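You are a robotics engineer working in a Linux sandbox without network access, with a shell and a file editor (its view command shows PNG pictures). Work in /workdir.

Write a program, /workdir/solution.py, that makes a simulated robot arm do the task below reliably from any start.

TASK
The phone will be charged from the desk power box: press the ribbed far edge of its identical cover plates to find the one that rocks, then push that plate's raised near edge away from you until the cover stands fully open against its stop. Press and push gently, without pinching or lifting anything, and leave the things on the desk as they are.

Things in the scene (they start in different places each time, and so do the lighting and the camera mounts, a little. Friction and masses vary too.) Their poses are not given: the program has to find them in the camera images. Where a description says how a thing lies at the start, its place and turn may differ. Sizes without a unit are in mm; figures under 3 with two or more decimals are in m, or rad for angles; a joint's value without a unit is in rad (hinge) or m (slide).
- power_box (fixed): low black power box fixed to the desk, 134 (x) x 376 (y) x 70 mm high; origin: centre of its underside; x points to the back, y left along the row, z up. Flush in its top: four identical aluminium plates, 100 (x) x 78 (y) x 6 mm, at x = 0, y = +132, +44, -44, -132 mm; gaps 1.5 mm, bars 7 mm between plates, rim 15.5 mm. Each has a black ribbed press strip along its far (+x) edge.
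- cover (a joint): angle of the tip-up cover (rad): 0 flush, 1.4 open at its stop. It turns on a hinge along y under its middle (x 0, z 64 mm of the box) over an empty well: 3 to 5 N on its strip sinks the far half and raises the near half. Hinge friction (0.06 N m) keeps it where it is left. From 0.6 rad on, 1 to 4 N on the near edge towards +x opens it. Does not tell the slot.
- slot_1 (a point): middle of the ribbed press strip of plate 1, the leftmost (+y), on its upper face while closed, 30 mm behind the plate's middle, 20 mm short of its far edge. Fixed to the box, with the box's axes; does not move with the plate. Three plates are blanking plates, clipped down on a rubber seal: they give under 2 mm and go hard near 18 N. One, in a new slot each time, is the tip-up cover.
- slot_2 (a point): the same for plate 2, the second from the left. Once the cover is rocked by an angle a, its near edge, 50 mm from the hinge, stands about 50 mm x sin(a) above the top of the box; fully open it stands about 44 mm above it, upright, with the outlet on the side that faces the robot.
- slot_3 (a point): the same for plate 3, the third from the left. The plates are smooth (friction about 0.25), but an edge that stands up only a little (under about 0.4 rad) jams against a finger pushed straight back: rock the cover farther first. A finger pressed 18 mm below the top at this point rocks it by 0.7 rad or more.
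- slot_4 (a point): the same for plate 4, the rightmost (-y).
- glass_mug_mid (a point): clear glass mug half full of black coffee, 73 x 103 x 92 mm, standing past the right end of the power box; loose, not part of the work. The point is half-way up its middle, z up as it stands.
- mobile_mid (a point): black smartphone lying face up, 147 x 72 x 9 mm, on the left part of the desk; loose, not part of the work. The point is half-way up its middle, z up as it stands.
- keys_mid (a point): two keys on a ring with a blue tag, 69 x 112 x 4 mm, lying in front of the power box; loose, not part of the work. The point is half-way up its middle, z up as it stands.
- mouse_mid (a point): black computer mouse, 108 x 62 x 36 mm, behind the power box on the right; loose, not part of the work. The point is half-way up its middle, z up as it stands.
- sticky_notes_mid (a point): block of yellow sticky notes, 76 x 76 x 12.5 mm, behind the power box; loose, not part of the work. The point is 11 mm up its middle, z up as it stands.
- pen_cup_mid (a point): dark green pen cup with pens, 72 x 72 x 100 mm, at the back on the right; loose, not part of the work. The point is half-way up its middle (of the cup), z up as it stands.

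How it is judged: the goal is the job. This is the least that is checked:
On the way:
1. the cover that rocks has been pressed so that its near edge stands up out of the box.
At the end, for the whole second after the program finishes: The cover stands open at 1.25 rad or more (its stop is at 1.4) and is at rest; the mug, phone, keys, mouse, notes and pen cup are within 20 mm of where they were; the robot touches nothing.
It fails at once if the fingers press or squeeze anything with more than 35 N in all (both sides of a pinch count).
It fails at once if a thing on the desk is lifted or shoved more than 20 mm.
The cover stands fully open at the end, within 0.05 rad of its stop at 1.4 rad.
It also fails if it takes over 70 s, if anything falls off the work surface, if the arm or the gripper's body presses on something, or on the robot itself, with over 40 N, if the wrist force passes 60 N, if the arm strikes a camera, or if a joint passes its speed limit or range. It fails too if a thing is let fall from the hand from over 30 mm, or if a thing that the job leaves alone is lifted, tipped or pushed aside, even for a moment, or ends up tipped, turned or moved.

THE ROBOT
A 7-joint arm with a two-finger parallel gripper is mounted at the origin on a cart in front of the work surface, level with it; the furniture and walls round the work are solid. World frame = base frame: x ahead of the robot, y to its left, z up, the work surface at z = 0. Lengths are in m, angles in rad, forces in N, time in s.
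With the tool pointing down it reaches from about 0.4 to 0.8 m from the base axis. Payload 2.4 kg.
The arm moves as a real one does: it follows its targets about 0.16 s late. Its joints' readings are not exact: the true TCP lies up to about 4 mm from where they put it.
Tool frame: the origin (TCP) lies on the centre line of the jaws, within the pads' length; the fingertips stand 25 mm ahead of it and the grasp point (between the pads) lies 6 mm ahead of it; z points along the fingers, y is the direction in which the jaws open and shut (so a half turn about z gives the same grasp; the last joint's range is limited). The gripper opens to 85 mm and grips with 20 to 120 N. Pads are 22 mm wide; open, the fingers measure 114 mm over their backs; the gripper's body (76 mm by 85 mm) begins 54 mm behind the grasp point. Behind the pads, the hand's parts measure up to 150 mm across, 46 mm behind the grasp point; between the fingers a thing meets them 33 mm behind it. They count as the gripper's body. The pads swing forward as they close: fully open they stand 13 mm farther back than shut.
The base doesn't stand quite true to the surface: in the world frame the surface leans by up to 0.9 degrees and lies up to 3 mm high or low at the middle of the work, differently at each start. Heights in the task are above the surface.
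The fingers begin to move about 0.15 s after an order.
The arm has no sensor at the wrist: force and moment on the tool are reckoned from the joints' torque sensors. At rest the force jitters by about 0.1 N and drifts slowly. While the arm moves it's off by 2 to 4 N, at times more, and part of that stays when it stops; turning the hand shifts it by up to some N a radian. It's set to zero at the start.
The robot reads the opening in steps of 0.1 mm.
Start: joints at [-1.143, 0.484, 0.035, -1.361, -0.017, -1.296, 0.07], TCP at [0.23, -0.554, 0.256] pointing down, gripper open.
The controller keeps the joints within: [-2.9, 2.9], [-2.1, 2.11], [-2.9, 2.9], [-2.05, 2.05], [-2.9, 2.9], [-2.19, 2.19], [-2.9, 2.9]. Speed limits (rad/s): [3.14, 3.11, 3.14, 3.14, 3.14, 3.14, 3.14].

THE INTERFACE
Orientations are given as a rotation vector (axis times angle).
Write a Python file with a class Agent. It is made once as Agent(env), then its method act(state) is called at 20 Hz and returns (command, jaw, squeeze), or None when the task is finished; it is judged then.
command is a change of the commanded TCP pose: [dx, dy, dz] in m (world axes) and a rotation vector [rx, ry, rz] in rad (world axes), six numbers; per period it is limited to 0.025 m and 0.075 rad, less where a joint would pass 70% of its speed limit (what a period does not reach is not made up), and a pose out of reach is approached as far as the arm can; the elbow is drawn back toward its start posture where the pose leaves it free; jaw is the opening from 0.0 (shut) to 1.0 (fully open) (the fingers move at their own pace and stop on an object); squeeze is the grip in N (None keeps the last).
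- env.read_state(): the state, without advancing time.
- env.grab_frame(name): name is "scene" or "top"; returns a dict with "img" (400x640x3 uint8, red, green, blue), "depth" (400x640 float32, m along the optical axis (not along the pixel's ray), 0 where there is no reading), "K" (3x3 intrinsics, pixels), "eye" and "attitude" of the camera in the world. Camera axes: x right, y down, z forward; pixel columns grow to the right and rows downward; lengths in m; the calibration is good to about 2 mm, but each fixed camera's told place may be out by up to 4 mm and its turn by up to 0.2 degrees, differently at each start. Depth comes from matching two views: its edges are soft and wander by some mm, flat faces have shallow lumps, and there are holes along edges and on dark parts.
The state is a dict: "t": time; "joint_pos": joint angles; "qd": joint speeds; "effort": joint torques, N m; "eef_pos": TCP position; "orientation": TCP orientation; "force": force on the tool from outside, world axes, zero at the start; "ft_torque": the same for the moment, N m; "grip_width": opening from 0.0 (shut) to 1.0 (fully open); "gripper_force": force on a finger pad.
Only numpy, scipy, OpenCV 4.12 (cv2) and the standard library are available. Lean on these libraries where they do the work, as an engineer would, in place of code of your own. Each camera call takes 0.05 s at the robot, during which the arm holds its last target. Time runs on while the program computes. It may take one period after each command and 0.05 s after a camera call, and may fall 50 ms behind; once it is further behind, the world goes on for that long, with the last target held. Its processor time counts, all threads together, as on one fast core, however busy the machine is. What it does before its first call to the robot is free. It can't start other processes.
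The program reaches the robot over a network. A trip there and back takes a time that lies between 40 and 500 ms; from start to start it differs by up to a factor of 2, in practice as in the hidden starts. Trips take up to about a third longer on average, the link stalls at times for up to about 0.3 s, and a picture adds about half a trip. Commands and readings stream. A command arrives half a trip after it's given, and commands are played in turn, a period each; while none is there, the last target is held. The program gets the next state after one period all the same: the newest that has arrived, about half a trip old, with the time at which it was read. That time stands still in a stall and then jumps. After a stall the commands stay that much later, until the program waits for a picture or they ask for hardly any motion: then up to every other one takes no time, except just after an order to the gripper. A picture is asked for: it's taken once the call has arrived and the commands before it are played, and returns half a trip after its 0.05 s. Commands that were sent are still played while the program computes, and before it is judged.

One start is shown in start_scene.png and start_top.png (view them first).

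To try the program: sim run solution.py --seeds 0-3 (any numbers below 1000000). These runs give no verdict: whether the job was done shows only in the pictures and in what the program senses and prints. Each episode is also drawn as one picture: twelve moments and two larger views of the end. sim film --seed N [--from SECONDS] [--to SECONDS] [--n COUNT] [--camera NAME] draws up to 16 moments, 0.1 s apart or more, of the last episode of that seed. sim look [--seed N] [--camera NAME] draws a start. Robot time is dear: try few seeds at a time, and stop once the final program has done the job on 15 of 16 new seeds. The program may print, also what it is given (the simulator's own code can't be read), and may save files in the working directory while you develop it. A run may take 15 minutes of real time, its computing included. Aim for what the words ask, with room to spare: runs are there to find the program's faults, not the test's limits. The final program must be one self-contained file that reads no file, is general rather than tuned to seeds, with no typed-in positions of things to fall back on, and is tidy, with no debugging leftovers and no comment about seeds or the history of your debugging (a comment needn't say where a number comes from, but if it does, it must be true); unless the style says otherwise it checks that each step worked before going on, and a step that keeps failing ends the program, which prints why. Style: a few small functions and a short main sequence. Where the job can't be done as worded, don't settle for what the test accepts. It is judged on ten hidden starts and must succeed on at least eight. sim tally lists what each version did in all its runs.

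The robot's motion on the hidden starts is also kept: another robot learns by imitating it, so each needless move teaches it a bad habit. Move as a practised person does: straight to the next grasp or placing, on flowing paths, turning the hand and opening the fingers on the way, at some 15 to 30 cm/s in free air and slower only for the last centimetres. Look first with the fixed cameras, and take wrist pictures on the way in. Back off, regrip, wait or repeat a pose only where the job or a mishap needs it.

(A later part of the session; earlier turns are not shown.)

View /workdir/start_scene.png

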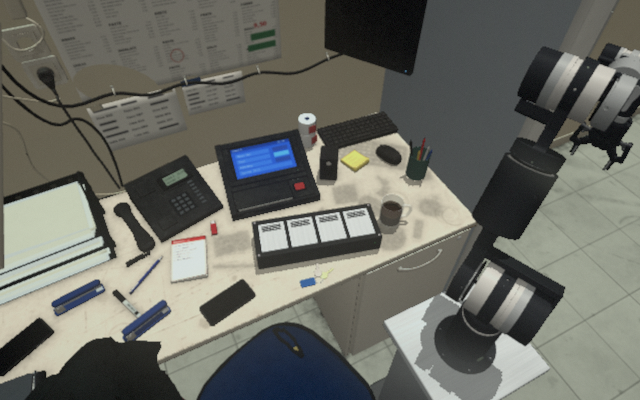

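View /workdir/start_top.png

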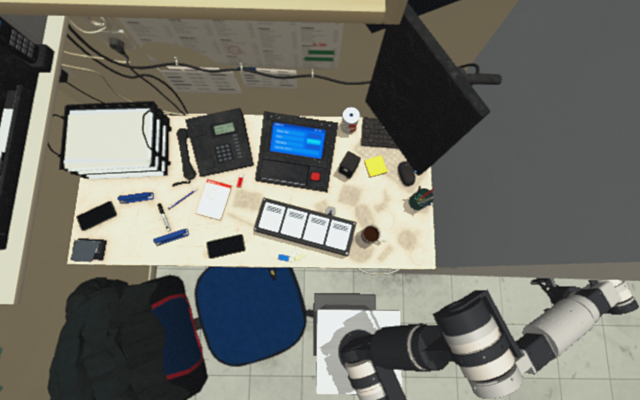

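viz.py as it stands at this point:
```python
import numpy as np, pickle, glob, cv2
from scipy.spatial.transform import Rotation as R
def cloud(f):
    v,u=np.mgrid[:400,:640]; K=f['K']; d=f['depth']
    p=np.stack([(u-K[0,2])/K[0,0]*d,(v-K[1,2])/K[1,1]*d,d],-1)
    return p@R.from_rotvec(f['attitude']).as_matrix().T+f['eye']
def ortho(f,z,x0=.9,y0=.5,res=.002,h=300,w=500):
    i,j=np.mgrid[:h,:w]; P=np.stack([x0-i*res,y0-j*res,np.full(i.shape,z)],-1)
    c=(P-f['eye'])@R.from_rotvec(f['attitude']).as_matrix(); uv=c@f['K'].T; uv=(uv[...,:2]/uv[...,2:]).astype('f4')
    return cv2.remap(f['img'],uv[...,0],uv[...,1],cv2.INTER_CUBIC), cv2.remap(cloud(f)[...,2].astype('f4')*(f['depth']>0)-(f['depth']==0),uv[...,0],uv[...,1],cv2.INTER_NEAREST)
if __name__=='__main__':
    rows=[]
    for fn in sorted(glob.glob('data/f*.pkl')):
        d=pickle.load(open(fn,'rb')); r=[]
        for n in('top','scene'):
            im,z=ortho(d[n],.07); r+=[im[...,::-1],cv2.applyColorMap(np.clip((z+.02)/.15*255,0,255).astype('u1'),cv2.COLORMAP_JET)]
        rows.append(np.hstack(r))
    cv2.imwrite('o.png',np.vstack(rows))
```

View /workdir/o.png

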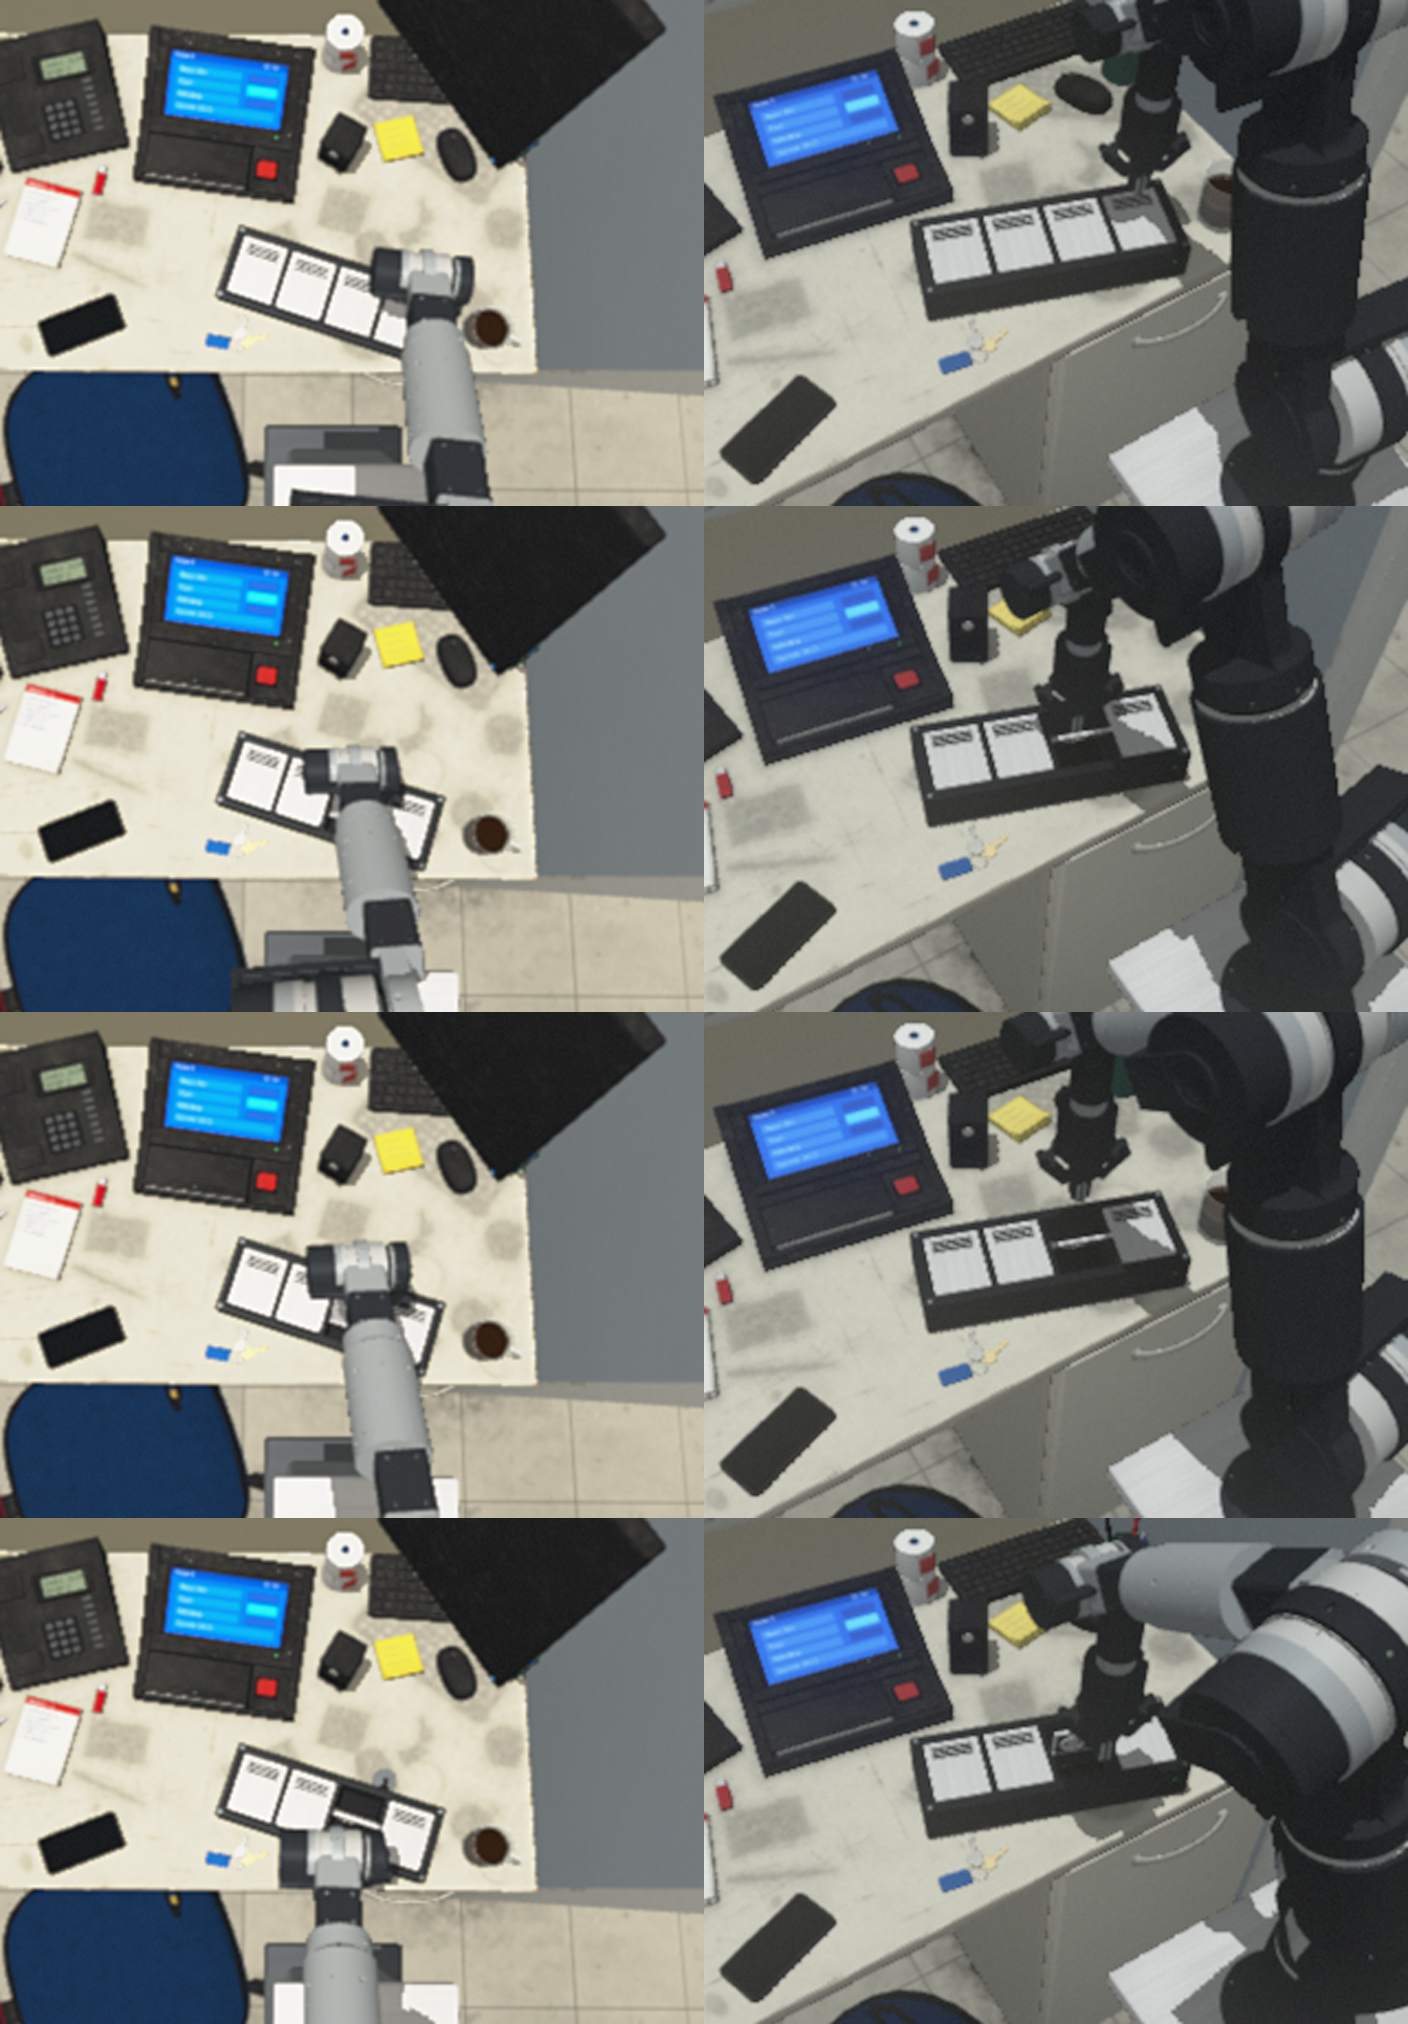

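```bash
cd /workdir; cat > fk.py <<'E'
import pickle,numpy as np
from scipy.spatial.transform import Rotation as R
from scipy.optimize import least_squares
from viz import cloud
np.set_printoptions(precision=3,suppress=True,linewidth=170)
log,fr,o,B=pickle.load(open('data/exp1.pkl','rb'))
Q=np.array([s['joint_pos'] for _,_,s in log]);P=np.array([s['eef_pos'] for _,_,s in log]);O=R.from_rotvec([s['orientation'] for _,_,s in log])
import itertools
def chain(Q,sg):
    Rs=[];r=R.identity(len(Q))
    for i,a in enumerate('zyzyzyz'):
        r=r*R.from_euler(a,sg[i]*Q[:,i:i+1]); Rs.append(r)
    return Rs
best=min(((( chain(Q[::20],sg)[-1].inv()*O[::20])*(chain(Q[:1],sg)[-1].inv()*O[:1]).inv()).magnitude().max(),sg) for sg in itertools.product([1,-1],repeat=7)); print(best)
sg=best[1];Rs=chain(Q,sg)
A=np.concatenate([np.tile([[0],[0],[1.]],(len(Q),1,1))]+[Rs[i].as_matrix()[:,:,2:] for i in(2,4,6)]+[Rs[i].as_matrix()[:,:,:1] for i in(2,4)],2)
c=np.linalg.lstsq(A.reshape(-1,6),P.ravel(),rcond=None)[0];print(c,abs(A@c-P).max())
for i in range(0,len(log),8):
    w=P[i]-c[3]*Rs[6][i].as_matrix()[:,2]
    print(log[i][0],'%.1f'%log[i][2]['t'],Q[i],'r %.3f z %.3f sw %.3f'%(np.hypot(*P[i,:2]),P[i,2],np.linalg.norm(w-[0,0,c[0]])),'err',(P[i]-log[i][1]))
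st,t,s=fr[0];p=np.vstack([cloud(f)[f['depth']>0] for f in(t,s)]);d=p-st['eef_pos']
m=(abs(d[:,0]-.02)<.07)&(abs(d[:,1])<.13)&(d[:,2]>.05)&(d[:,2]<.5)
for z in np.arange(.05,.42,.02):
    k=m&(d[:,2]>z)&(d[:,2]<z+.02)
    if k.sum()>10: print('%.2f'%z,k.sum(),np.percentile(d[k,0],[3,97]),np.percentile(d[k,1],[3,97]))
import glob
for fn in sorted(glob.glob('data/f*.pkl')):
    D=pickle.load(open(fn,'rb'))
    for n in('top','scene'):
        p=cloud(D[n])[D[n]['depth']>0]
        m=(p[:,0]>.5)&(p[:,0]<.62)&(p[:,1]>-.16)&(p[:,1]<-.05)&(p[:,2]>.3)&(p[:,2]<.8); w=(abs(p[:,1]+.32)<.02)&(p[:,2]>.05)&(p[:,2]<.5)&(p[:,0]>.25)&(p[:,0]<.4)
        print(n,'monitor',np.percentile(p[m],1,axis=0),'wall',np.percentile(p[w,0],1).round(3),np.median(p[w,1]).round(3),end='   ')
    print()
E
python fk.py
```

```text
(np.float64(7.404463464859335e-16), (1, 1, 1, -1, 1, -1, 1))
[-2.462  0.391  0.42  -2.497 -0.015  0.003] 0.07603172954896414
transit 0.0 [-1.143  0.485  0.035 -1.362 -0.017 -1.297  0.07 ] r 0.600 z 0.256 sw 0.637 err [ 0. -0. -0.]
transit 0.8 [-1.143  0.482  0.035 -1.363 -0.017 -1.297  0.068] r 0.599 z 0.257 sw 0.639 err [ 0.006 -0.006 -0.002]
transit 1.2 [-1.145  0.458  0.03  -1.392 -0.014 -1.292  0.049] r 0.589 z 0.260 sw 0.629 err [ 0.012 -0.013 -0.005]
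transit 1.6 [-1.15   0.407  0.019 -1.449 -0.007 -1.286  0.008] r 0.567 z 0.267 sw 0.611 err [ 0.017 -0.02  -0.008]
transit 2.0 [-1.154  0.334  0.002 -1.525  0.    -1.283 -0.051] r 0.535 z 0.278 sw 0.586 err [ 0.019 -0.027 -0.011]
transit 2.4 [-1.153  0.241 -0.021 -1.612  0.006 -1.29  -0.119] r 0.495 z 0.293 sw 0.556 err [ 0.017 -0.035 -0.015]
transit 2.8 [-1.135  0.125 -0.044 -1.7    0.007 -1.318 -0.18 ] r 0.446 z 0.313 sw 0.521 err [ 0.011 -0.043 -0.019]
transit 3.2 [-1.092 -0.011 -0.055 -1.781  0.004 -1.374 -0.209] r 0.390 z 0.338 sw 0.489 err [-0.002 -0.047 -0.02 ]
transit 3.6 [-1.022 -0.147 -0.036 -1.842  0.    -1.447 -0.183] r 0.338 z 0.362 sw 0.466 err [-0.024 -0.044 -0.013]
transit 4.0 [-0.928 -0.235  0.034 -1.877  0.012 -1.501 -0.093] r 0.307 z 0.377 sw 0.455 err [-0.038 -0.039 -0.003]
transit 4.4 [-0.814 -0.263  0.119 -1.893  0.036 -1.513  0.03 ] r 0.301 z 0.380 sw 0.451 err [-0.038 -0.038  0.006]
transit 4.8 [-0.688 -0.255  0.19  -1.907  0.053 -1.487  0.152] r 0.310 z 0.372 sw 0.454 err [-0.036 -0.034  0.019]
transit 5.2 [-0.559 -0.208  0.237 -1.931  0.057 -1.414  0.256] r 0.330 z 0.347 sw 0.452 err [-0.032 -0.026  0.031]
transit 5.6 [-0.44  -0.127  0.254 -1.963  0.042 -1.302  0.328] r 0.357 z 0.308 sw 0.448 err [-0.025 -0.017  0.037]
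transit 6.0 [-0.337 -0.028  0.24  -1.99   0.018 -1.18   0.361] r 0.383 z 0.263 sw 0.442 err [-0.018 -0.006  0.036]
transit 6.4 [-0.255  0.073  0.191 -2.007 -0.004 -1.064  0.354] r 0.403 z 0.218 sw 0.440 err [-0.012 -0.     0.032]
transit 6.8 [-0.196  0.162  0.134 -2.015 -0.014 -0.967  0.318] r 0.417 z 0.180 sw 0.439 err [-0.007  0.002  0.025]
transit 7.2 [-0.159  0.232  0.088 -2.016 -0.014 -0.896  0.275] r 0.426 z 0.150 sw 0.438 err [-0.004  0.002  0.016]
transit 7.6 [-0.136  0.278  0.056 -2.015 -0.006 -0.852  0.242] r 0.430 z 0.131 sw 0.433 err [-0.003  0.001  0.006]
transit 8.0 [-0.118  0.295  0.033 -2.01   0.002 -0.838  0.226] r 0.433 z 0.126 sw 0.439 err [-0.    -0.     0.001]
hop 8.8 [-0.098  0.3    0.009 -2.004  0.011 -0.838  0.217] r 0.433 z 0.126 sw 0.440 err [ 0.    -0.001  0.014]
hop 9.2 [-0.076  0.331 -0.016 -2.011  0.022 -0.803  0.207] r 0.433 z 0.111 sw 0.432 err [-0.    -0.     0.001]
press 9.7 [-0.065  0.334 -0.03  -2.01   0.029 -0.8    0.201] r 0.432 z 0.110 sw 0.433 err [-0.001 -0.     0.002]
press 10.1 [-0.053  0.342 -0.043 -2.009  0.035 -0.793  0.195] r 0.433 z 0.107 sw 0.435 err [-0.    -0.     0.003]
press 10.4 [-0.043  0.351 -0.055 -2.008  0.042 -0.785  0.189] r 0.433 z 0.104 sw 0.435 err [ 0.    -0.     0.003]
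press 10.8 [-0.035  0.359 -0.065 -2.008  0.048 -0.777  0.184] r 0.433 z 0.101 sw 0.435 err [ 0.    -0.     0.003]
press 11.2 [-0.028  0.366 -0.073 -2.008  0.053 -0.769  0.179] r 0.433 z 0.098 sw 0.436 err [ 0.    -0.     0.003]
hold 11.7 [-0.022  0.373 -0.08  -2.008  0.058 -0.763  0.175] r 0.434 z 0.095 sw 0.436 err [ 0.001 -0.     0.003]
hold 12.1 [-0.017  0.376 -0.086 -2.008  0.061 -0.759  0.171] r 0.434 z 0.094 sw 0.437 err [ 0.001 -0.     0.002]
up 12.4 [-0.014  0.377 -0.09  -2.007  0.064 -0.759  0.17 ] r 0.434 z 0.094 sw 0.438 err [ 0.001 -0.    -0.013]
hop 12.8 [-0.008  0.351 -0.096 -1.995  0.062 -0.798  0.172] r 0.433 z 0.109 sw 0.438 err [-0.003 -0.01  -0.002]
hop 13.2 [ 0.024  0.35  -0.093 -1.987  0.059 -0.806  0.211] r 0.436 z 0.111 sw 0.444 err [-0.008 -0.027  0.001]
hop 13.7 [ 0.089  0.362 -0.078 -1.969  0.053 -0.812  0.293] r 0.444 z 0.111 sw 0.450 err [-0.008 -0.025  0.   ]
hop 14.1 [ 0.143  0.375 -0.068 -1.947  0.049 -0.82   0.359] r 0.453 z 0.112 sw 0.460 err [-0.002 -0.006  0.   ]
press 14.4 [ 0.156  0.378 -0.067 -1.942  0.048 -0.822  0.372] r 0.455 z 0.112 sw 0.463 err [0.    0.    0.001]
press 14.8 [ 0.159  0.382 -0.073 -1.941  0.052 -0.82   0.37 ] r 0.455 z 0.110 sw 0.461 err [ 0.    -0.     0.003]
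press 15.2 [ 0.162  0.388 -0.076 -1.943  0.054 -0.811  0.368] r 0.455 z 0.107 sw 0.464 err [ 0.001 -0.     0.003]
press 15.7 [ 0.164  0.394 -0.079 -1.945  0.057 -0.803  0.366] r 0.455 z 0.104 sw 0.462 err [ 0.    -0.     0.003]
press 16.1 [ 0.166  0.4   -0.081 -1.947  0.059 -0.796  0.364] r 0.455 z 0.101 sw 0.461 err [ 0.    -0.     0.003]
press 16.4 [ 0.168  0.406 -0.083 -1.949  0.061 -0.788  0.362] r 0.455 z 0.097 sw 0.461 err [ 0.    -0.     0.003]
press 16.9 [ 0.169  0.412 -0.085 -1.95   0.063 -0.78   0.36 ] r 0.455 z 0.094 sw 0.464 err [ 0.001 -0.001  0.003]
press 17.2 [ 0.17   0.418 -0.086 -1.952  0.065 -0.772  0.358] r 0.455 z 0.091 sw 0.464 err [ 0.001 -0.     0.003]
press 17.6 [ 0.171  0.424 -0.087 -1.954  0.067 -0.765  0.357] r 0.455 z 0.088 sw 0.461 err [ 0.    -0.     0.003]
press 18.1 [ 0.172  0.43  -0.088 -1.956  0.069 -0.758  0.355] r 0.454 z 0.084 sw 0.456 err [-0.    -0.     0.003]
press 18.4 [ 0.172  0.436 -0.089 -1.958  0.071 -0.75   0.354] r 0.455 z 0.081 sw 0.457 err [-0.    -0.     0.003]
hold 18.9 [ 0.173  0.442 -0.089 -1.959  0.072 -0.742  0.352] r 0.455 z 0.078 sw 0.459 err [ 0.    -0.     0.002]
hold 19.2 [ 0.173  0.446 -0.09  -1.96   0.073 -0.738  0.352] r 0.455 z 0.076 sw 0.458 err [ 0. -0.  0.]
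over 20.1 [ 0.174  0.446 -0.09  -1.96   0.074 -0.738  0.351] r 0.455 z 0.076 sw 0.458 err [-0.    -0.    -0.011]
over 20.5 [ 0.178  0.417 -0.095 -1.949  0.071 -0.78   0.354] r 0.454 z 0.093 sw 0.454 err [-0.001  0.    -0.028]
over 20.9 [ 0.183  0.358 -0.102 -1.92   0.061 -0.865  0.362] r 0.455 z 0.128 sw 0.467 err [ 0.    -0.    -0.023]
over 21.3 [ 0.186  0.319 -0.105 -1.895  0.055 -0.928  0.367] r 0.455 z 0.154 sw 0.473 err [ 0.    -0.    -0.002]
over 22.2 [ 0.187  0.315 -0.105 -1.893  0.054 -0.935  0.368] r 0.455 z 0.157 sw 0.474 err [ 0.013 -0.004  0.001]
over 22.6 [ 0.212  0.281 -0.112 -1.94   0.053 -0.922  0.386] r 0.437 z 0.157 sw 0.455 err [ 0.027 -0.009  0.   ]
over 23.0 [ 0.3    0.224 -0.164 -2.018  0.059 -0.901  0.416] r 0.403 z 0.157 sw 0.424 err [ 0.027 -0.009  0.   ]
over 23.4 [ 0.593  0.228 -0.438 -2.044  0.138 -0.892  0.392] r 0.373 z 0.158 sw 0.400 err [ 0.011 -0.004  0.001]
over 23.8 [ 0.744  0.26  -0.587 -2.045  0.202 -0.884  0.356] r 0.363 z 0.155 sw 0.392 err [0.    0.    0.025]
over 24.2 [ 0.827  0.392 -0.713 -2.045  0.361 -0.826  0.217] r 0.362 z 0.124 sw 0.374 err [-0.    -0.001  0.008]
push 24.6 [ 0.841  0.423 -0.737 -2.046  0.405 -0.814  0.178] r 0.362 z 0.117 sw 0.377 err [-0.002  0.     0.001]
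push 25.0 [ 0.834  0.428 -0.737 -2.041  0.407 -0.815  0.172] r 0.364 z 0.117 sw 0.380 err [-0.004  0.     0.   ]
push 25.4 [ 0.818  0.435 -0.729 -2.029  0.409 -0.82   0.164] r 0.369 z 0.117 sw 0.382 err [-0.004  0.001  0.   ]
push 25.8 [ 0.804  0.443 -0.724 -2.018  0.412 -0.824  0.156] r 0.373 z 0.117 sw 0.386 err [-0.004  0.001  0.   ]
push 26.2 [ 0.79   0.45  -0.719 -2.007  0.414 -0.829  0.148] r 0.378 z 0.117 sw 0.390 err [-0.004  0.001  0.   ]
push 26.6 [ 0.776  0.457 -0.714 -1.996  0.416 -0.833  0.14 ] r 0.382 z 0.117 sw 0.394 err [-0.004  0.001  0.   ]
push 26.9 [ 0.764  0.463 -0.709 -1.987  0.418 -0.836  0.134] r 0.386 z 0.117 sw 0.398 err [-0.004  0.001  0.   ]
push 27.4 [ 0.755  0.469 -0.706 -1.979  0.42  -0.84   0.129] r 0.389 z 0.117 sw 0.401 err [-0.005  0.001  0.   ]
push 27.8 [ 0.742  0.476 -0.701 -1.968  0.422 -0.844  0.122] r 0.393 z 0.117 sw 0.403 err [-0.006  0.002  0.   ]
push 28.2 [ 0.73   0.483 -0.697 -1.957  0.423 -0.848  0.116] r 0.398 z 0.117 sw 0.410 err [-0.005  0.001  0.   ]
push 28.6 [ 0.717  0.49  -0.692 -1.946  0.425 -0.852  0.11 ] r 0.403 z 0.117 sw 0.414 err [-0.005  0.001  0.   ]
push 29.0 [ 0.705  0.497 -0.688 -1.934  0.427 -0.856  0.104] r 0.407 z 0.117 sw 0.418 err [-0.005  0.001  0.   ]
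push 29.4 [ 0.693  0.504 -0.683 -1.923  0.429 -0.862  0.098] r 0.411 z 0.117 sw 0.418 err [-0.006  0.002  0.   ]
hold 29.8 [ 0.683  0.511 -0.678 -1.915  0.431 -0.875  0.093] r 0.411 z 0.116 sw 0.392 err [-0.006  0.002 -0.   ]
back 30.1 [ 0.679  0.513 -0.676 -1.912  0.432 -0.88   0.091] r 0.411 z 0.116 sw 0.383 err [-0.003  0.001 -0.001]
back 30.6 [ 0.68   0.513 -0.676 -1.912  0.431 -0.88   0.092] r 0.411 z 0.116 sw 0.383 err [ 0.022 -0.007 -0.003]
back 31.0 [ 0.734  0.482 -0.7   -1.957  0.424 -0.85   0.117] r 0.398 z 0.118 sw 0.410 err [ 0.035 -0.011 -0.018]
back 31.4 [ 0.856  0.425 -0.771 -2.012  0.405 -0.855  0.171] r 0.370 z 0.130 sw 0.390 err [ 0.015 -0.004 -0.036]
back 31.8 [ 0.964  0.355 -0.846 -2.011  0.348 -0.919  0.248] r 0.356 z 0.160 sw 0.380 err [ 0.003 -0.001 -0.017]
0.05 134 [-0.029  0.023] [-0.052  0.046]
0.07 95 [-0.033  0.013] [-0.039  0.036]
0.09 71 [-0.04   0.029] [-0.025  0.034]
0.11 122 [-0.046  0.049] [-0.046  0.035]
0.13 182 [-0.046  0.027] [-0.035  0.033]
0.15 163 [-0.037  0.017] [-0.02   0.027]
0.17 92 [-0.029  0.052] [-0.015  0.022]
0.19 97 [-0.028  0.035] [-0.02   0.031]
0.21 93 [-0.029  0.046] [-0.011  0.056]
0.23 46 [-0.036  0.043] [0.002 0.088]
0.25 41 [-0.043  0.041] [0.001 0.106]
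0.27 99 [-0.033  0.045] [-0.004  0.109]
0.29 286 [-0.043  0.036] [-0.01   0.109]
0.31 904 [-0.035  0.026] [-0.003  0.107]
0.33 213 [-0.048 -0.004] [0.02  0.073]
0.35 170 [-0.049 -0.024] [0.025 0.071]
0.37 36 [-0.049 -0.041] [0.033 0.068]
top monitor [ 0.567 -0.118  0.46 ] wall 0.293 -0.31   scene monitor [ 0.571 -0.136  0.448] wall 0.295 -0.314   
top monitor [ 0.551 -0.128  0.458] wall 0.289 -0.318   scene monitor [ 0.554 -0.136  0.45 ] wall 0.281 -0.315   
top monitor [ 0.563 -0.139  0.46 ] wall 0.295 -0.318   scene monitor [ 0.555 -0.14   0.451] wall 0.279 -0.315   
top monitor [ 0.561 -0.128  0.467] wall 0.294 -0.319   scene monitor [ 0.554 -0.142  0.448] wall 0.285 -0.311   
top monitor [ 0.562 -0.126  0.468] wall 0.289 -0.312   scene monitor [ 0.563 -0.132  0.456] wall 0.291 -0.311   
top monitor [ 0.559 -0.138  0.459] wall 0.292 -0.319   scene monitor [ 0.564 -0.137  0.446] wall 0.288 -0.317
```

```bash
cd /workdir; cat > solution.py <<'E'
"""Find the power box's tip-up cover by touch, rock it, and push it open against its stop.

The shut gripper serves as one finger. Its positions are in the box frame (x to the back,
y along the row, z up), with z the height of the fingertips above the top of the box.
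Motions are generators that yield one command per control period.
"""
import cv2
import numpy as np
from scipy.interpolate import BSpline, make_interp_spline
from scipy.ndimage import map_coordinates
from scipy.optimize import least_squares
from scipy.spatial.transform import Rotation
from scipy.special import expit

# The power box (m)
BOX_SIZE = np.array([0.134, 0.376])
BOX_HEIGHT = 0.070
PLATE_HALF = np.array([0.050, 0.039])
PLATE_Y = {4: -0.132, 3: -0.044, 2: 0.044, 1: 0.132}
STRIP_X = 0.030
SEAL_STIFFNESS = 9000.0     # N/m, under a blanking plate

# The robot
PERIOD = 0.05
TIP_LENGTH = 0.025          # TCP to fingertips
FINGER_HALF = 0.011
WRIST_LENGTH = 0.28         # wrist to TCP
INNER_REACH = 0.45          # nearer to the base than this, an upright hand folds the elbow fully
MAX_LEAN = 0.2
SPEED, ACCELERATION = 0.28, 0.8
SQUEEZE = 20.0
WRIST_FORCE_ERROR = 6.0

# The job
PRESS_X = STRIP_X - 0.0015  # keeps the finger well off the far rim
PRESS_DEPTH = 0.020
PUSH_HEIGHT = 0.020
STOP_X = -PLATE_HALF[0] * np.cos(1.4) - FINGER_HALF
TOUCH_FORCE, BLANK_FORCE, STOP_FORCE, JAM_FORCE = 0.5, 9.0, 6.0, 14.0
DOWN, BACK = np.array([0.0, 0.0, -1.0]), np.array([1.0, 0.0, 0.0])


class Failure(Exception):
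    """A step did not work; the message says why."""


# ---------------------------------------------------------------- looking

def point_cloud(frame):
    v, u = np.nonzero(frame["depth"])
    rays = np.c_[u, v, np.ones(len(u))] @ np.linalg.inv(frame["K"]).T
    turn = Rotation.from_rotvec(frame["attitude"]).as_matrix()
    return (rays * frame["depth"][v, u, None]) @ turn.T + frame["eye"]


def top_plane(points):
    """(a, b, c) of the plane z = a x + b y + c that lies a box's height above the desk."""
    x, y, z = points.T
    desk = points[(x > 0.33) & (np.hypot(x, y) < 0.85) & (abs(z) < 0.025)][::5]
    design = np.c_[desk[:, :2], np.ones(len(desk))]
    fit = least_squares(lambda c: design @ c - desk[:, 2], np.zeros(3), jac=lambda c: design,
                        loss="cauchy", f_scale=0.002)
    return fit.x + [0.0, 0.0, BOX_HEIGHT]


def box_outline(points, plane, cell=0.005):
    """Rough (x, y, yaw) of the patch in the plane that is most like the box in size."""
    level = abs(points[:, 2] - points[:, :2] @ plane[:2] - plane[2]) < 0.012
    xy = points[level & (abs(points[:, :2]).max(axis=1) < 1.0), :2]
    mask = np.zeros((round(2 / cell) + 1,) * 2, np.uint8)
    col, row = np.rint((xy + 1.0) / cell).astype(int).T
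    mask[row, col] = 1
    mask = cv2.morphologyEx(mask, cv2.MORPH_CLOSE, np.ones((3, 3), np.uint8))
    mask = cv2.morphologyEx(mask, cv2.MORPH_OPEN, cv2.getStructuringElement(cv2.MORPH_ELLIPSE, (15, 15)))
    patches = []
    for contour in cv2.findContours(mask, cv2.RETR_EXTERNAL, cv2.CHAIN_APPROX_SIMPLE)[0]:
        middle, size, angle = cv2.minAreaRect(contour)
        if size[0] > size[1]:
            size, angle = size[::-1], angle + 90
        misfit = abs(np.array(size) * cell - BOX_SIZE).max()
        patches.append((misfit, *(np.array(middle) * cell - 1.0), np.radians((angle + 90) % 180 - 90)))
    return np.array(min(patches)[1:]) if patches else None


def match_plates(frame, plane, guess):
    """Fit the four bright plates to the picture; returns (x, y, yaw) and the correlation."""
    x, y = np.mgrid[-0.06:0.061:0.003, -0.18:0.181:0.003].reshape(2, -1)
    across = abs(y[:, None] - list(PLATE_Y.values())).min(axis=1)
    off_strip = (abs(x - STRIP_X) > 0.016) | (across > 0.034)
    x, y, across = x[off_strip], y[off_strip], across[off_strip]
    model = expit((PLATE_HALF[0] - abs(x)) / 0.002) * expit((PLATE_HALF[1] - across) / 0.002)
    grey = cv2.GaussianBlur(cv2.cvtColor(frame["img"], cv2.COLOR_RGB2GRAY).astype(float), (0, 0), 0.7)
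    project = Rotation.from_rotvec(frame["attitude"]).as_matrix() @ frame["K"].T

    def residual(pose):
        c, s = np.cos(pose[2]), np.sin(pose[2])
        xy = np.c_[c * x - s * y, s * x + c * y] + pose[:2]
        u, v, w = ((np.c_[xy, xy @ plane[:2] + plane[2]] - frame["eye"]) @ project).T
        seen = map_coordinates(grey, [v / w, u / w], order=1)
        return (seen - seen.mean()) / (seen.std() + 1e-6) - (model - model.mean()) / model.std()

    fit = least_squares(residual, guess, x_scale=[0.01, 0.01, 0.05], max_nfev=30)
    return fit.x, 1.0 - np.mean(fit.fun ** 2) / 2


def partition_end(points, box_y):
    """(x, y) of the near end of the wall on the right of the desk."""
    x, y, z = points.T
    tall = points[(z > 0.12) & (z < 0.21) & (x > 0.15) & (x < 0.65) & (y < box_y - BOX_SIZE[1] / 2)]
    if len(tall) < 200:
        raise Failure("the partition beside the desk was not seen")
    face = np.median(tall[:, 1])
    return np.array([np.percentile(tall[abs(tall[:, 1] - face) < 0.015, 0], 1), face])


def survey(env):
    """The middle of the box's top, its axes and the partition's end, averaged over the cameras."""
    for _ in range(3):
        fits, clouds = [], []
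        for frame in [env.grab_frame(name) for name in ("top", "scene")]:
            clouds.append(point_cloud(frame))
            plane = top_plane(clouds[-1])
            guess = fits[0][:3] if fits else box_outline(clouds[-1], plane)
            if guess is not None:
                pose, correlation = match_plates(frame, plane, guess)
                if correlation > 0.85:
                    fits.append(np.r_[pose, plane])
        if fits:
            x, y, yaw, a, b, c = np.mean(fits, axis=0)
            axes = Rotation.from_rotvec([b, -a, 0.0]) * Rotation.from_euler("z", yaw)
            return np.array([x, y, a * x + b * y + c]), axes, partition_end(np.vstack(clouds), y)
    raise Failure("the power box was not found in the pictures")


# ---------------------------------------------------------------- moving

def timed_curve(controls, end_speed):
    """One (x, y, z, yaw) per period on a B-spline, within the speed and acceleration limits."""
    degree = min(3, len(controls) - 1)
    knots = np.r_[[0.0] * degree, np.linspace(0, 1, len(controls) - degree + 1), [1.0] * degree]
    curve, u = BSpline(knots, controls, degree), np.linspace(0, 1, 300)
    poses, tangent, bend = curve(u), curve(u, 1)[:, :3], curve(u, 2)[:, :3]
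    steps = np.linalg.norm(np.diff(poses[:, :3], axis=0), axis=1)
    curvature = np.linalg.norm(np.cross(tangent, bend), axis=1) / np.linalg.norm(tangent, axis=1) ** 3
    squared = ACCELERATION / np.maximum(curvature, ACCELERATION / SPEED ** 2)
    squared[[0, -1]] = 0.0, end_speed ** 2
    gain = 2 * ACCELERATION * np.r_[0.0, np.cumsum(steps)]
    squared = np.minimum.accumulate(squared - gain) + gain
    squared = np.minimum.accumulate((squared + gain)[::-1])[::-1] - gain
    speed = np.sqrt(np.maximum(squared, 0.0))
    times = np.r_[0.0, np.cumsum(2 * steps / (speed[1:] + speed[:-1]))]
    ticks = np.linspace(0.0, times[-1], int(times[-1] / PERIOD) + 2)[1:]
    return make_interp_spline(times, poses, k=1)(ticks)


class Finger:
    """Keeps the commanded pose and the newest state, and moves the fingertips in the box frame."""

    def __init__(self, state, top, axes):
        self.state, self.axes = state, axes
        self.origin = top + [0.0, 0.0, TIP_LENGTH]
        self.tcp, self.turn = state["eef_pos"], Rotation.from_rotvec(state["orientation"])
        self.target = self.local(self.tcp)
        self.yaw, self.box_yaw = self.turn.as_euler("ZYX")[0], axes.as_euler("ZYX")[0]

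    def local(self, tcp):
        return self.axes.apply(tcp - self.origin, inverse=True)

    def position(self):
        return self.local(self.state["eef_pos"])

    def pad_force(self):
        return 2 * self.state["gripper_force"]

    def command(self, target):
        """The command that moves the target there; near the base the wrist leans outward."""
        tcp = self.origin + self.axes.apply(target)
        lean = np.clip((INNER_REACH - np.linalg.norm(tcp)) / WRIST_LENGTH, 0.0, MAX_LEAN)
        turn = Rotation.from_euler("ZYX", [self.yaw, lean, np.pi])
        change = np.r_[tcp - self.tcp, (turn * self.turn.inv()).as_rotvec()]
        self.target, self.tcp, self.turn = target, tcp, turn
        return change, 0.0, SQUEEZE

    def glide(self, *controls, end_speed=0.0):
        """Move through free air on one curve, turning the hand square to the box on the way."""
        points = np.vstack([self.target, *controls])
        yaws = np.interp(range(len(points)), [0, len(points) - 2], [self.yaw, self.box_yaw])
        for pose in timed_curve(np.c_[points, yaws], end_speed):
            self.yaw = pose[3]
            yield self.command(pose[:3])

    def feel(self, direction, goal, force, speed, lead, clear=-np.inf):
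        """Advance until the force is met (True) or the fingertips reach the goal (False).

        The goal, and the point up to which the way is known to be clear, are distances along
        the direction. Past that point the target stays within `lead` of where the fingertips
        were last seen, less the give under load, so a late reading cannot make it press harder.
        """
        axis = self.axes.apply(direction)
        start, unloaded = self.state["t"], self.state["force"] @ axis
        while self.state["t"] < start + 8.0:
            load = max(self.pad_force(), unloaded - self.state["force"] @ axis - WRIST_FORCE_ERROR)
            reached = self.position() @ direction
            if load > force or reached > goal:
                return load > force
            limit = min(max(clear, reached - load / SEAL_STIFFNESS) + lead, goal + 0.0015)
            step = np.clip(limit - self.target @ direction, 0.0, speed * PERIOD)
            yield self.command(self.target + step * direction)
        raise Failure("the arm does not follow its commands")


# ---------------------------------------------------------------- the job

def come_round_partition(finger, corner, y):
    """Fold the arm, swing past the partition's end and come down just above a strip."""
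    radius, bearing = np.hypot(*corner) - 0.125, np.arctan2(corner[1], corner[0])
    arc = [(0.14, -0.47, 0.32), (0.02, -0.40, 0.385), (0.0, 0.0, 0.39), (0.04, 0.38, 0.38)]
    route = [finger.local(np.array([(radius + out) * np.cos(bearing + turn),
                                    (radius + out) * np.sin(bearing + turn), z])) for out, turn, z in arc]
    yield from finger.glide(*route, [PRESS_X - 0.015, y, 0.13], [PRESS_X, y, 0.05], [PRESS_X, y, 0.007],
                            end_speed=0.01)


def plate_rocks(finger, clear_height):
    """Press the strip below lightly; True if it sinks. The touch sets the height of the box's top."""
    if not (yield from finger.feel(DOWN, 0.012, TOUCH_FORCE, 0.010, 0.003, clear=-clear_height)):
        raise Failure("no plate was felt where the cameras showed one")
    height = finger.position()[2] + finger.pad_force() / SEAL_STIFFNESS
    finger.origin = finger.origin + finger.axes.apply([0.0, 0.0, height])
    finger.target = finger.local(finger.tcp)
    return not (yield from finger.feel(DOWN, 0.002, BLANK_FORCE, 0.010, 0.003))


def hop(finger, x, y):
    """Lift off one strip and come down just above another."""
    yield from finger.glide([*finger.target[:2], 0.022], [x, y, 0.022], [x, y, 0.001], end_speed=0.01)


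def find_cover(finger, corner):
    """Try the plates in turn, nearest first; ends with the finger on the one that rocks."""
    slots = list(PLATE_Y)
    tries = [(slot, PRESS_X) for slot in slots]
    tries += [(slot, PRESS_X - 0.007) for slot in slots[::-1]]  # in case the finger caught the rim
    tries += [(slot, PRESS_X + 0.005) for slot in slots]        # or was too near the hinge
    for count, (slot, x) in enumerate(tries):
        if count == 0:
            yield from come_round_partition(finger, corner, PLATE_Y[slot])
        else:
            yield from hop(finger, x, PLATE_Y[slot])
        if (yield from plate_rocks(finger, 0.005 if count == 0 else 0.0)):
            return slot
    raise Failure("none of the plates rocks")


def rock_cover(finger, depth):
    """Sink the far half so that the near edge stands up; True if the full depth was reached."""
    return not (yield from finger.feel(DOWN, depth, JAM_FORCE, 0.04, 0.012))


def push_to_stop(finger):
    """Loop over the raised edge and push it back; True if it went as far as the stop and met it."""
    x, y, _ = finger.target
    yield from finger.glide([x, y, 0.025], [0.012, y, 0.064], [-0.048, y, 0.064], [-0.070, y, 0.040],
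                            [-0.066, y, PUSH_HEIGHT], [-0.056, y, PUSH_HEIGHT], end_speed=0.03)
    yield from finger.feel(BACK, STOP_X - 0.012, JAM_FORCE, 0.03, 0.008, clear=-0.052)
    met = yield from finger.feel(BACK, STOP_X + 0.016, STOP_FORCE, 0.012, 0.004, clear=STOP_X - 0.010)
    return met and finger.position()[0] > STOP_X - 0.012


def withdraw(finger):
    """Back away from the edge and rise above it; ends once the hand is seen to be free."""
    x, y, z = finger.target
    yield from finger.glide([x - 0.022, y, z], [x - 0.025, y, 0.060])
    deadline = finger.state["t"] + 2.0
    while finger.pad_force() > TOUCH_FORCE or finger.position()[2] < 0.050:
        if finger.state["t"] > deadline:
            raise Failure("the hand did not come clear of the cover")
        yield finger.command(finger.target)


def open_cover(finger, corner):
    slot = yield from find_cover(finger, corner)
    x, y, _ = finger.target
    for attempt in range(3):
        if attempt > 0:
            yield from finger.glide([x, y, 0.070], [x, y, 0.050], [x, y, 0.002], end_speed=0.04)
        if not (yield from rock_cover(finger, PRESS_DEPTH + 0.002 * attempt)):
            print("The cover resisted before the full depth.")
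        opened = yield from push_to_stop(finger)
        yield from withdraw(finger)
        if opened:
            print(f"The cover in slot {slot} stands open against its stop.")
            return
    raise Failure("the cover could not be pushed to its stop")


class Agent:
    def __init__(self, env):
        self.env, self.finger, self.job = env, None, None

    def act(self, state):
        try:
            if self.job is None:
                top, axes, corner = survey(self.env)
                self.finger = Finger(state, top, axes)
                self.job = open_cover(self.finger, corner)
            self.finger.state = state
            return next(self.job, None)
        except Failure as reason:
            print(f"Stopped: {reason}.")
            return None
E
cat > off.py <<'E'
import pickle,glob,time,numpy as np,cv2
import solution as S
np.set_printoptions(precision=3,suppress=True,linewidth=170)
im=np.full((700,1400,3),255,'u1')
for fn in sorted(glob.glob('data/f*.pkl')):
    d=pickle.load(open(fn,'rb'))
    class E: grab_frame=staticmethod(lambda n:d[n])
    t=time.time(); top,ax,c=S.survey(E); t=time.time()-t
    f=S.Finger(d['st'],top,ax); P=[];C=[]
    for cmd in S.come_round_partition(f,c,-.132): P.append(f.tcp);C.append(cmd[0])
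    P=np.array(P);C=np.array(C); az=np.arctan2(P[:,1],P[:,0]); r=np.hypot(P[:,0],P[:,1])
    cl=9
    for dr,dl in[(.045,.11),(.045,.05),(.05,0),(-.045,.11),(.045,-.04)]:
        x=(r+dr)*np.cos(az)-dl*np.sin(az); y=(r+dr)*np.sin(az)+dl*np.cos(az)
        cl=min(cl,np.hypot(np.maximum(.29-x,0),np.maximum(np.maximum(y+.312,-.40-y),0)).min())
        for a,b in zip(x,y): cv2.circle(im,(int(300-b*600),int(500-a*600)),1,(0,0,255),-1)
    for p in P: cv2.circle(im,(int(300-p[1]*600),int(500-p[0]*600)),2,(0,0,0),-1)
    print(top,f.box_yaw,c,'%.2fs'%t,len(P)*.05,'clear %.3f'%cl,'rmin',r.min(),'nmin',np.linalg.norm(P,axis=1).min(),abs(C).max(0))
cv2.rectangle(im,(int(300+.312*600),int(500-.29*600)),(int(300+.4*600),0),(255,0,0))
f.target=np.array([.0285,0,-.0215]); g=S.push_to_stop(f); f.state=dict(f.state,eef_pos=f.tcp)
px=lambda x,z:(int(1100+x*4000),int(500-z*4000))
for n in range(60):
    next(g); x,_,z=f.target; cv2.line(im,px(x-.011,z),px(x+.011,z),(0,0,0))
    if x>-.0561 and abs(z-.02)<1e-6: print('loop',n*.05);break
for e in(-.007,0,.007):
    L=.0175+e; a=np.arctan2(.0155,L)+np.arcsin(.006/np.hypot(L,.0155)); print(e,a)
    pts=[px(u*np.cos(a)+v*np.sin(a)-e,-u*np.sin(a)+v*np.cos(a)-.006) for u,v in[(-.05,0),(-.05,.006),(.05,.006),(.05,0)]]
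    cv2.polylines(im,[np.array(pts)],True,(0,0,255))
f.target=np.array([.0285,0,-.003]); print('hop',len(list(S.hop(f,.0285,.088)))*.05)
cv2.imwrite('o.png',im)
E
OMP_NUM_THREADS=1 python off.py
```

View /workdir/o.png

```text
[0.49  0.149 0.068] 0.05431107940837014 [ 0.297 -0.312] 0.10s 3.75 clear 0.023 rmin 0.3065553737840258 nmin 0.4942213211811522 [0.011 0.013 0.013 0.001 0.    0.025]
[0.502 0.086 0.069] -0.13521064121186743 [ 0.298 -0.317] 0.08s 3.6 clear 0.024 rmin 0.31036282469134674 nmin 0.4965999085690724 [0.011 0.013 0.013 0.001 0.    0.021]
[0.44  0.066 0.072] -0.3123067513035527 [ 0.301 -0.316] 0.07s 3.4000000000000004 clear 0.023 rmin 0.31162769640035326 nmin 0.4434951287485165 [0.011 0.013 0.014 0.002 0.007 0.018]
[0.474 0.206 0.07 ] -0.058697965024996024 [ 0.305 -0.311] 0.07s 3.75 clear 0.020 rmin 0.3108827490241634 nmin 0.4969252959471921 [0.011 0.013 0.013 0.002 0.001 0.022]
[0.466 0.092 0.075] -0.34201782758613825 [ 0.295 -0.312] 0.07s 3.45 clear 0.023 rmin 0.30493390601922826 nmin 0.4630595724896741 [0.011 0.013 0.014 0.    0.    0.018]
[0.513 0.168 0.069] 0.00466681811528464 [ 0.303 -0.316] 0.07s 3.8000000000000003 clear 0.023 rmin 0.3130866807613057 nmin 0.49830831568592815 [0.011 0.013 0.013 0.002 0.001 0.023]
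loop 1.2000000000000002
-0.007 1.3016275359361837
0 0.984429753746269
0.007 0.7725484194255398
hop 0.75
```

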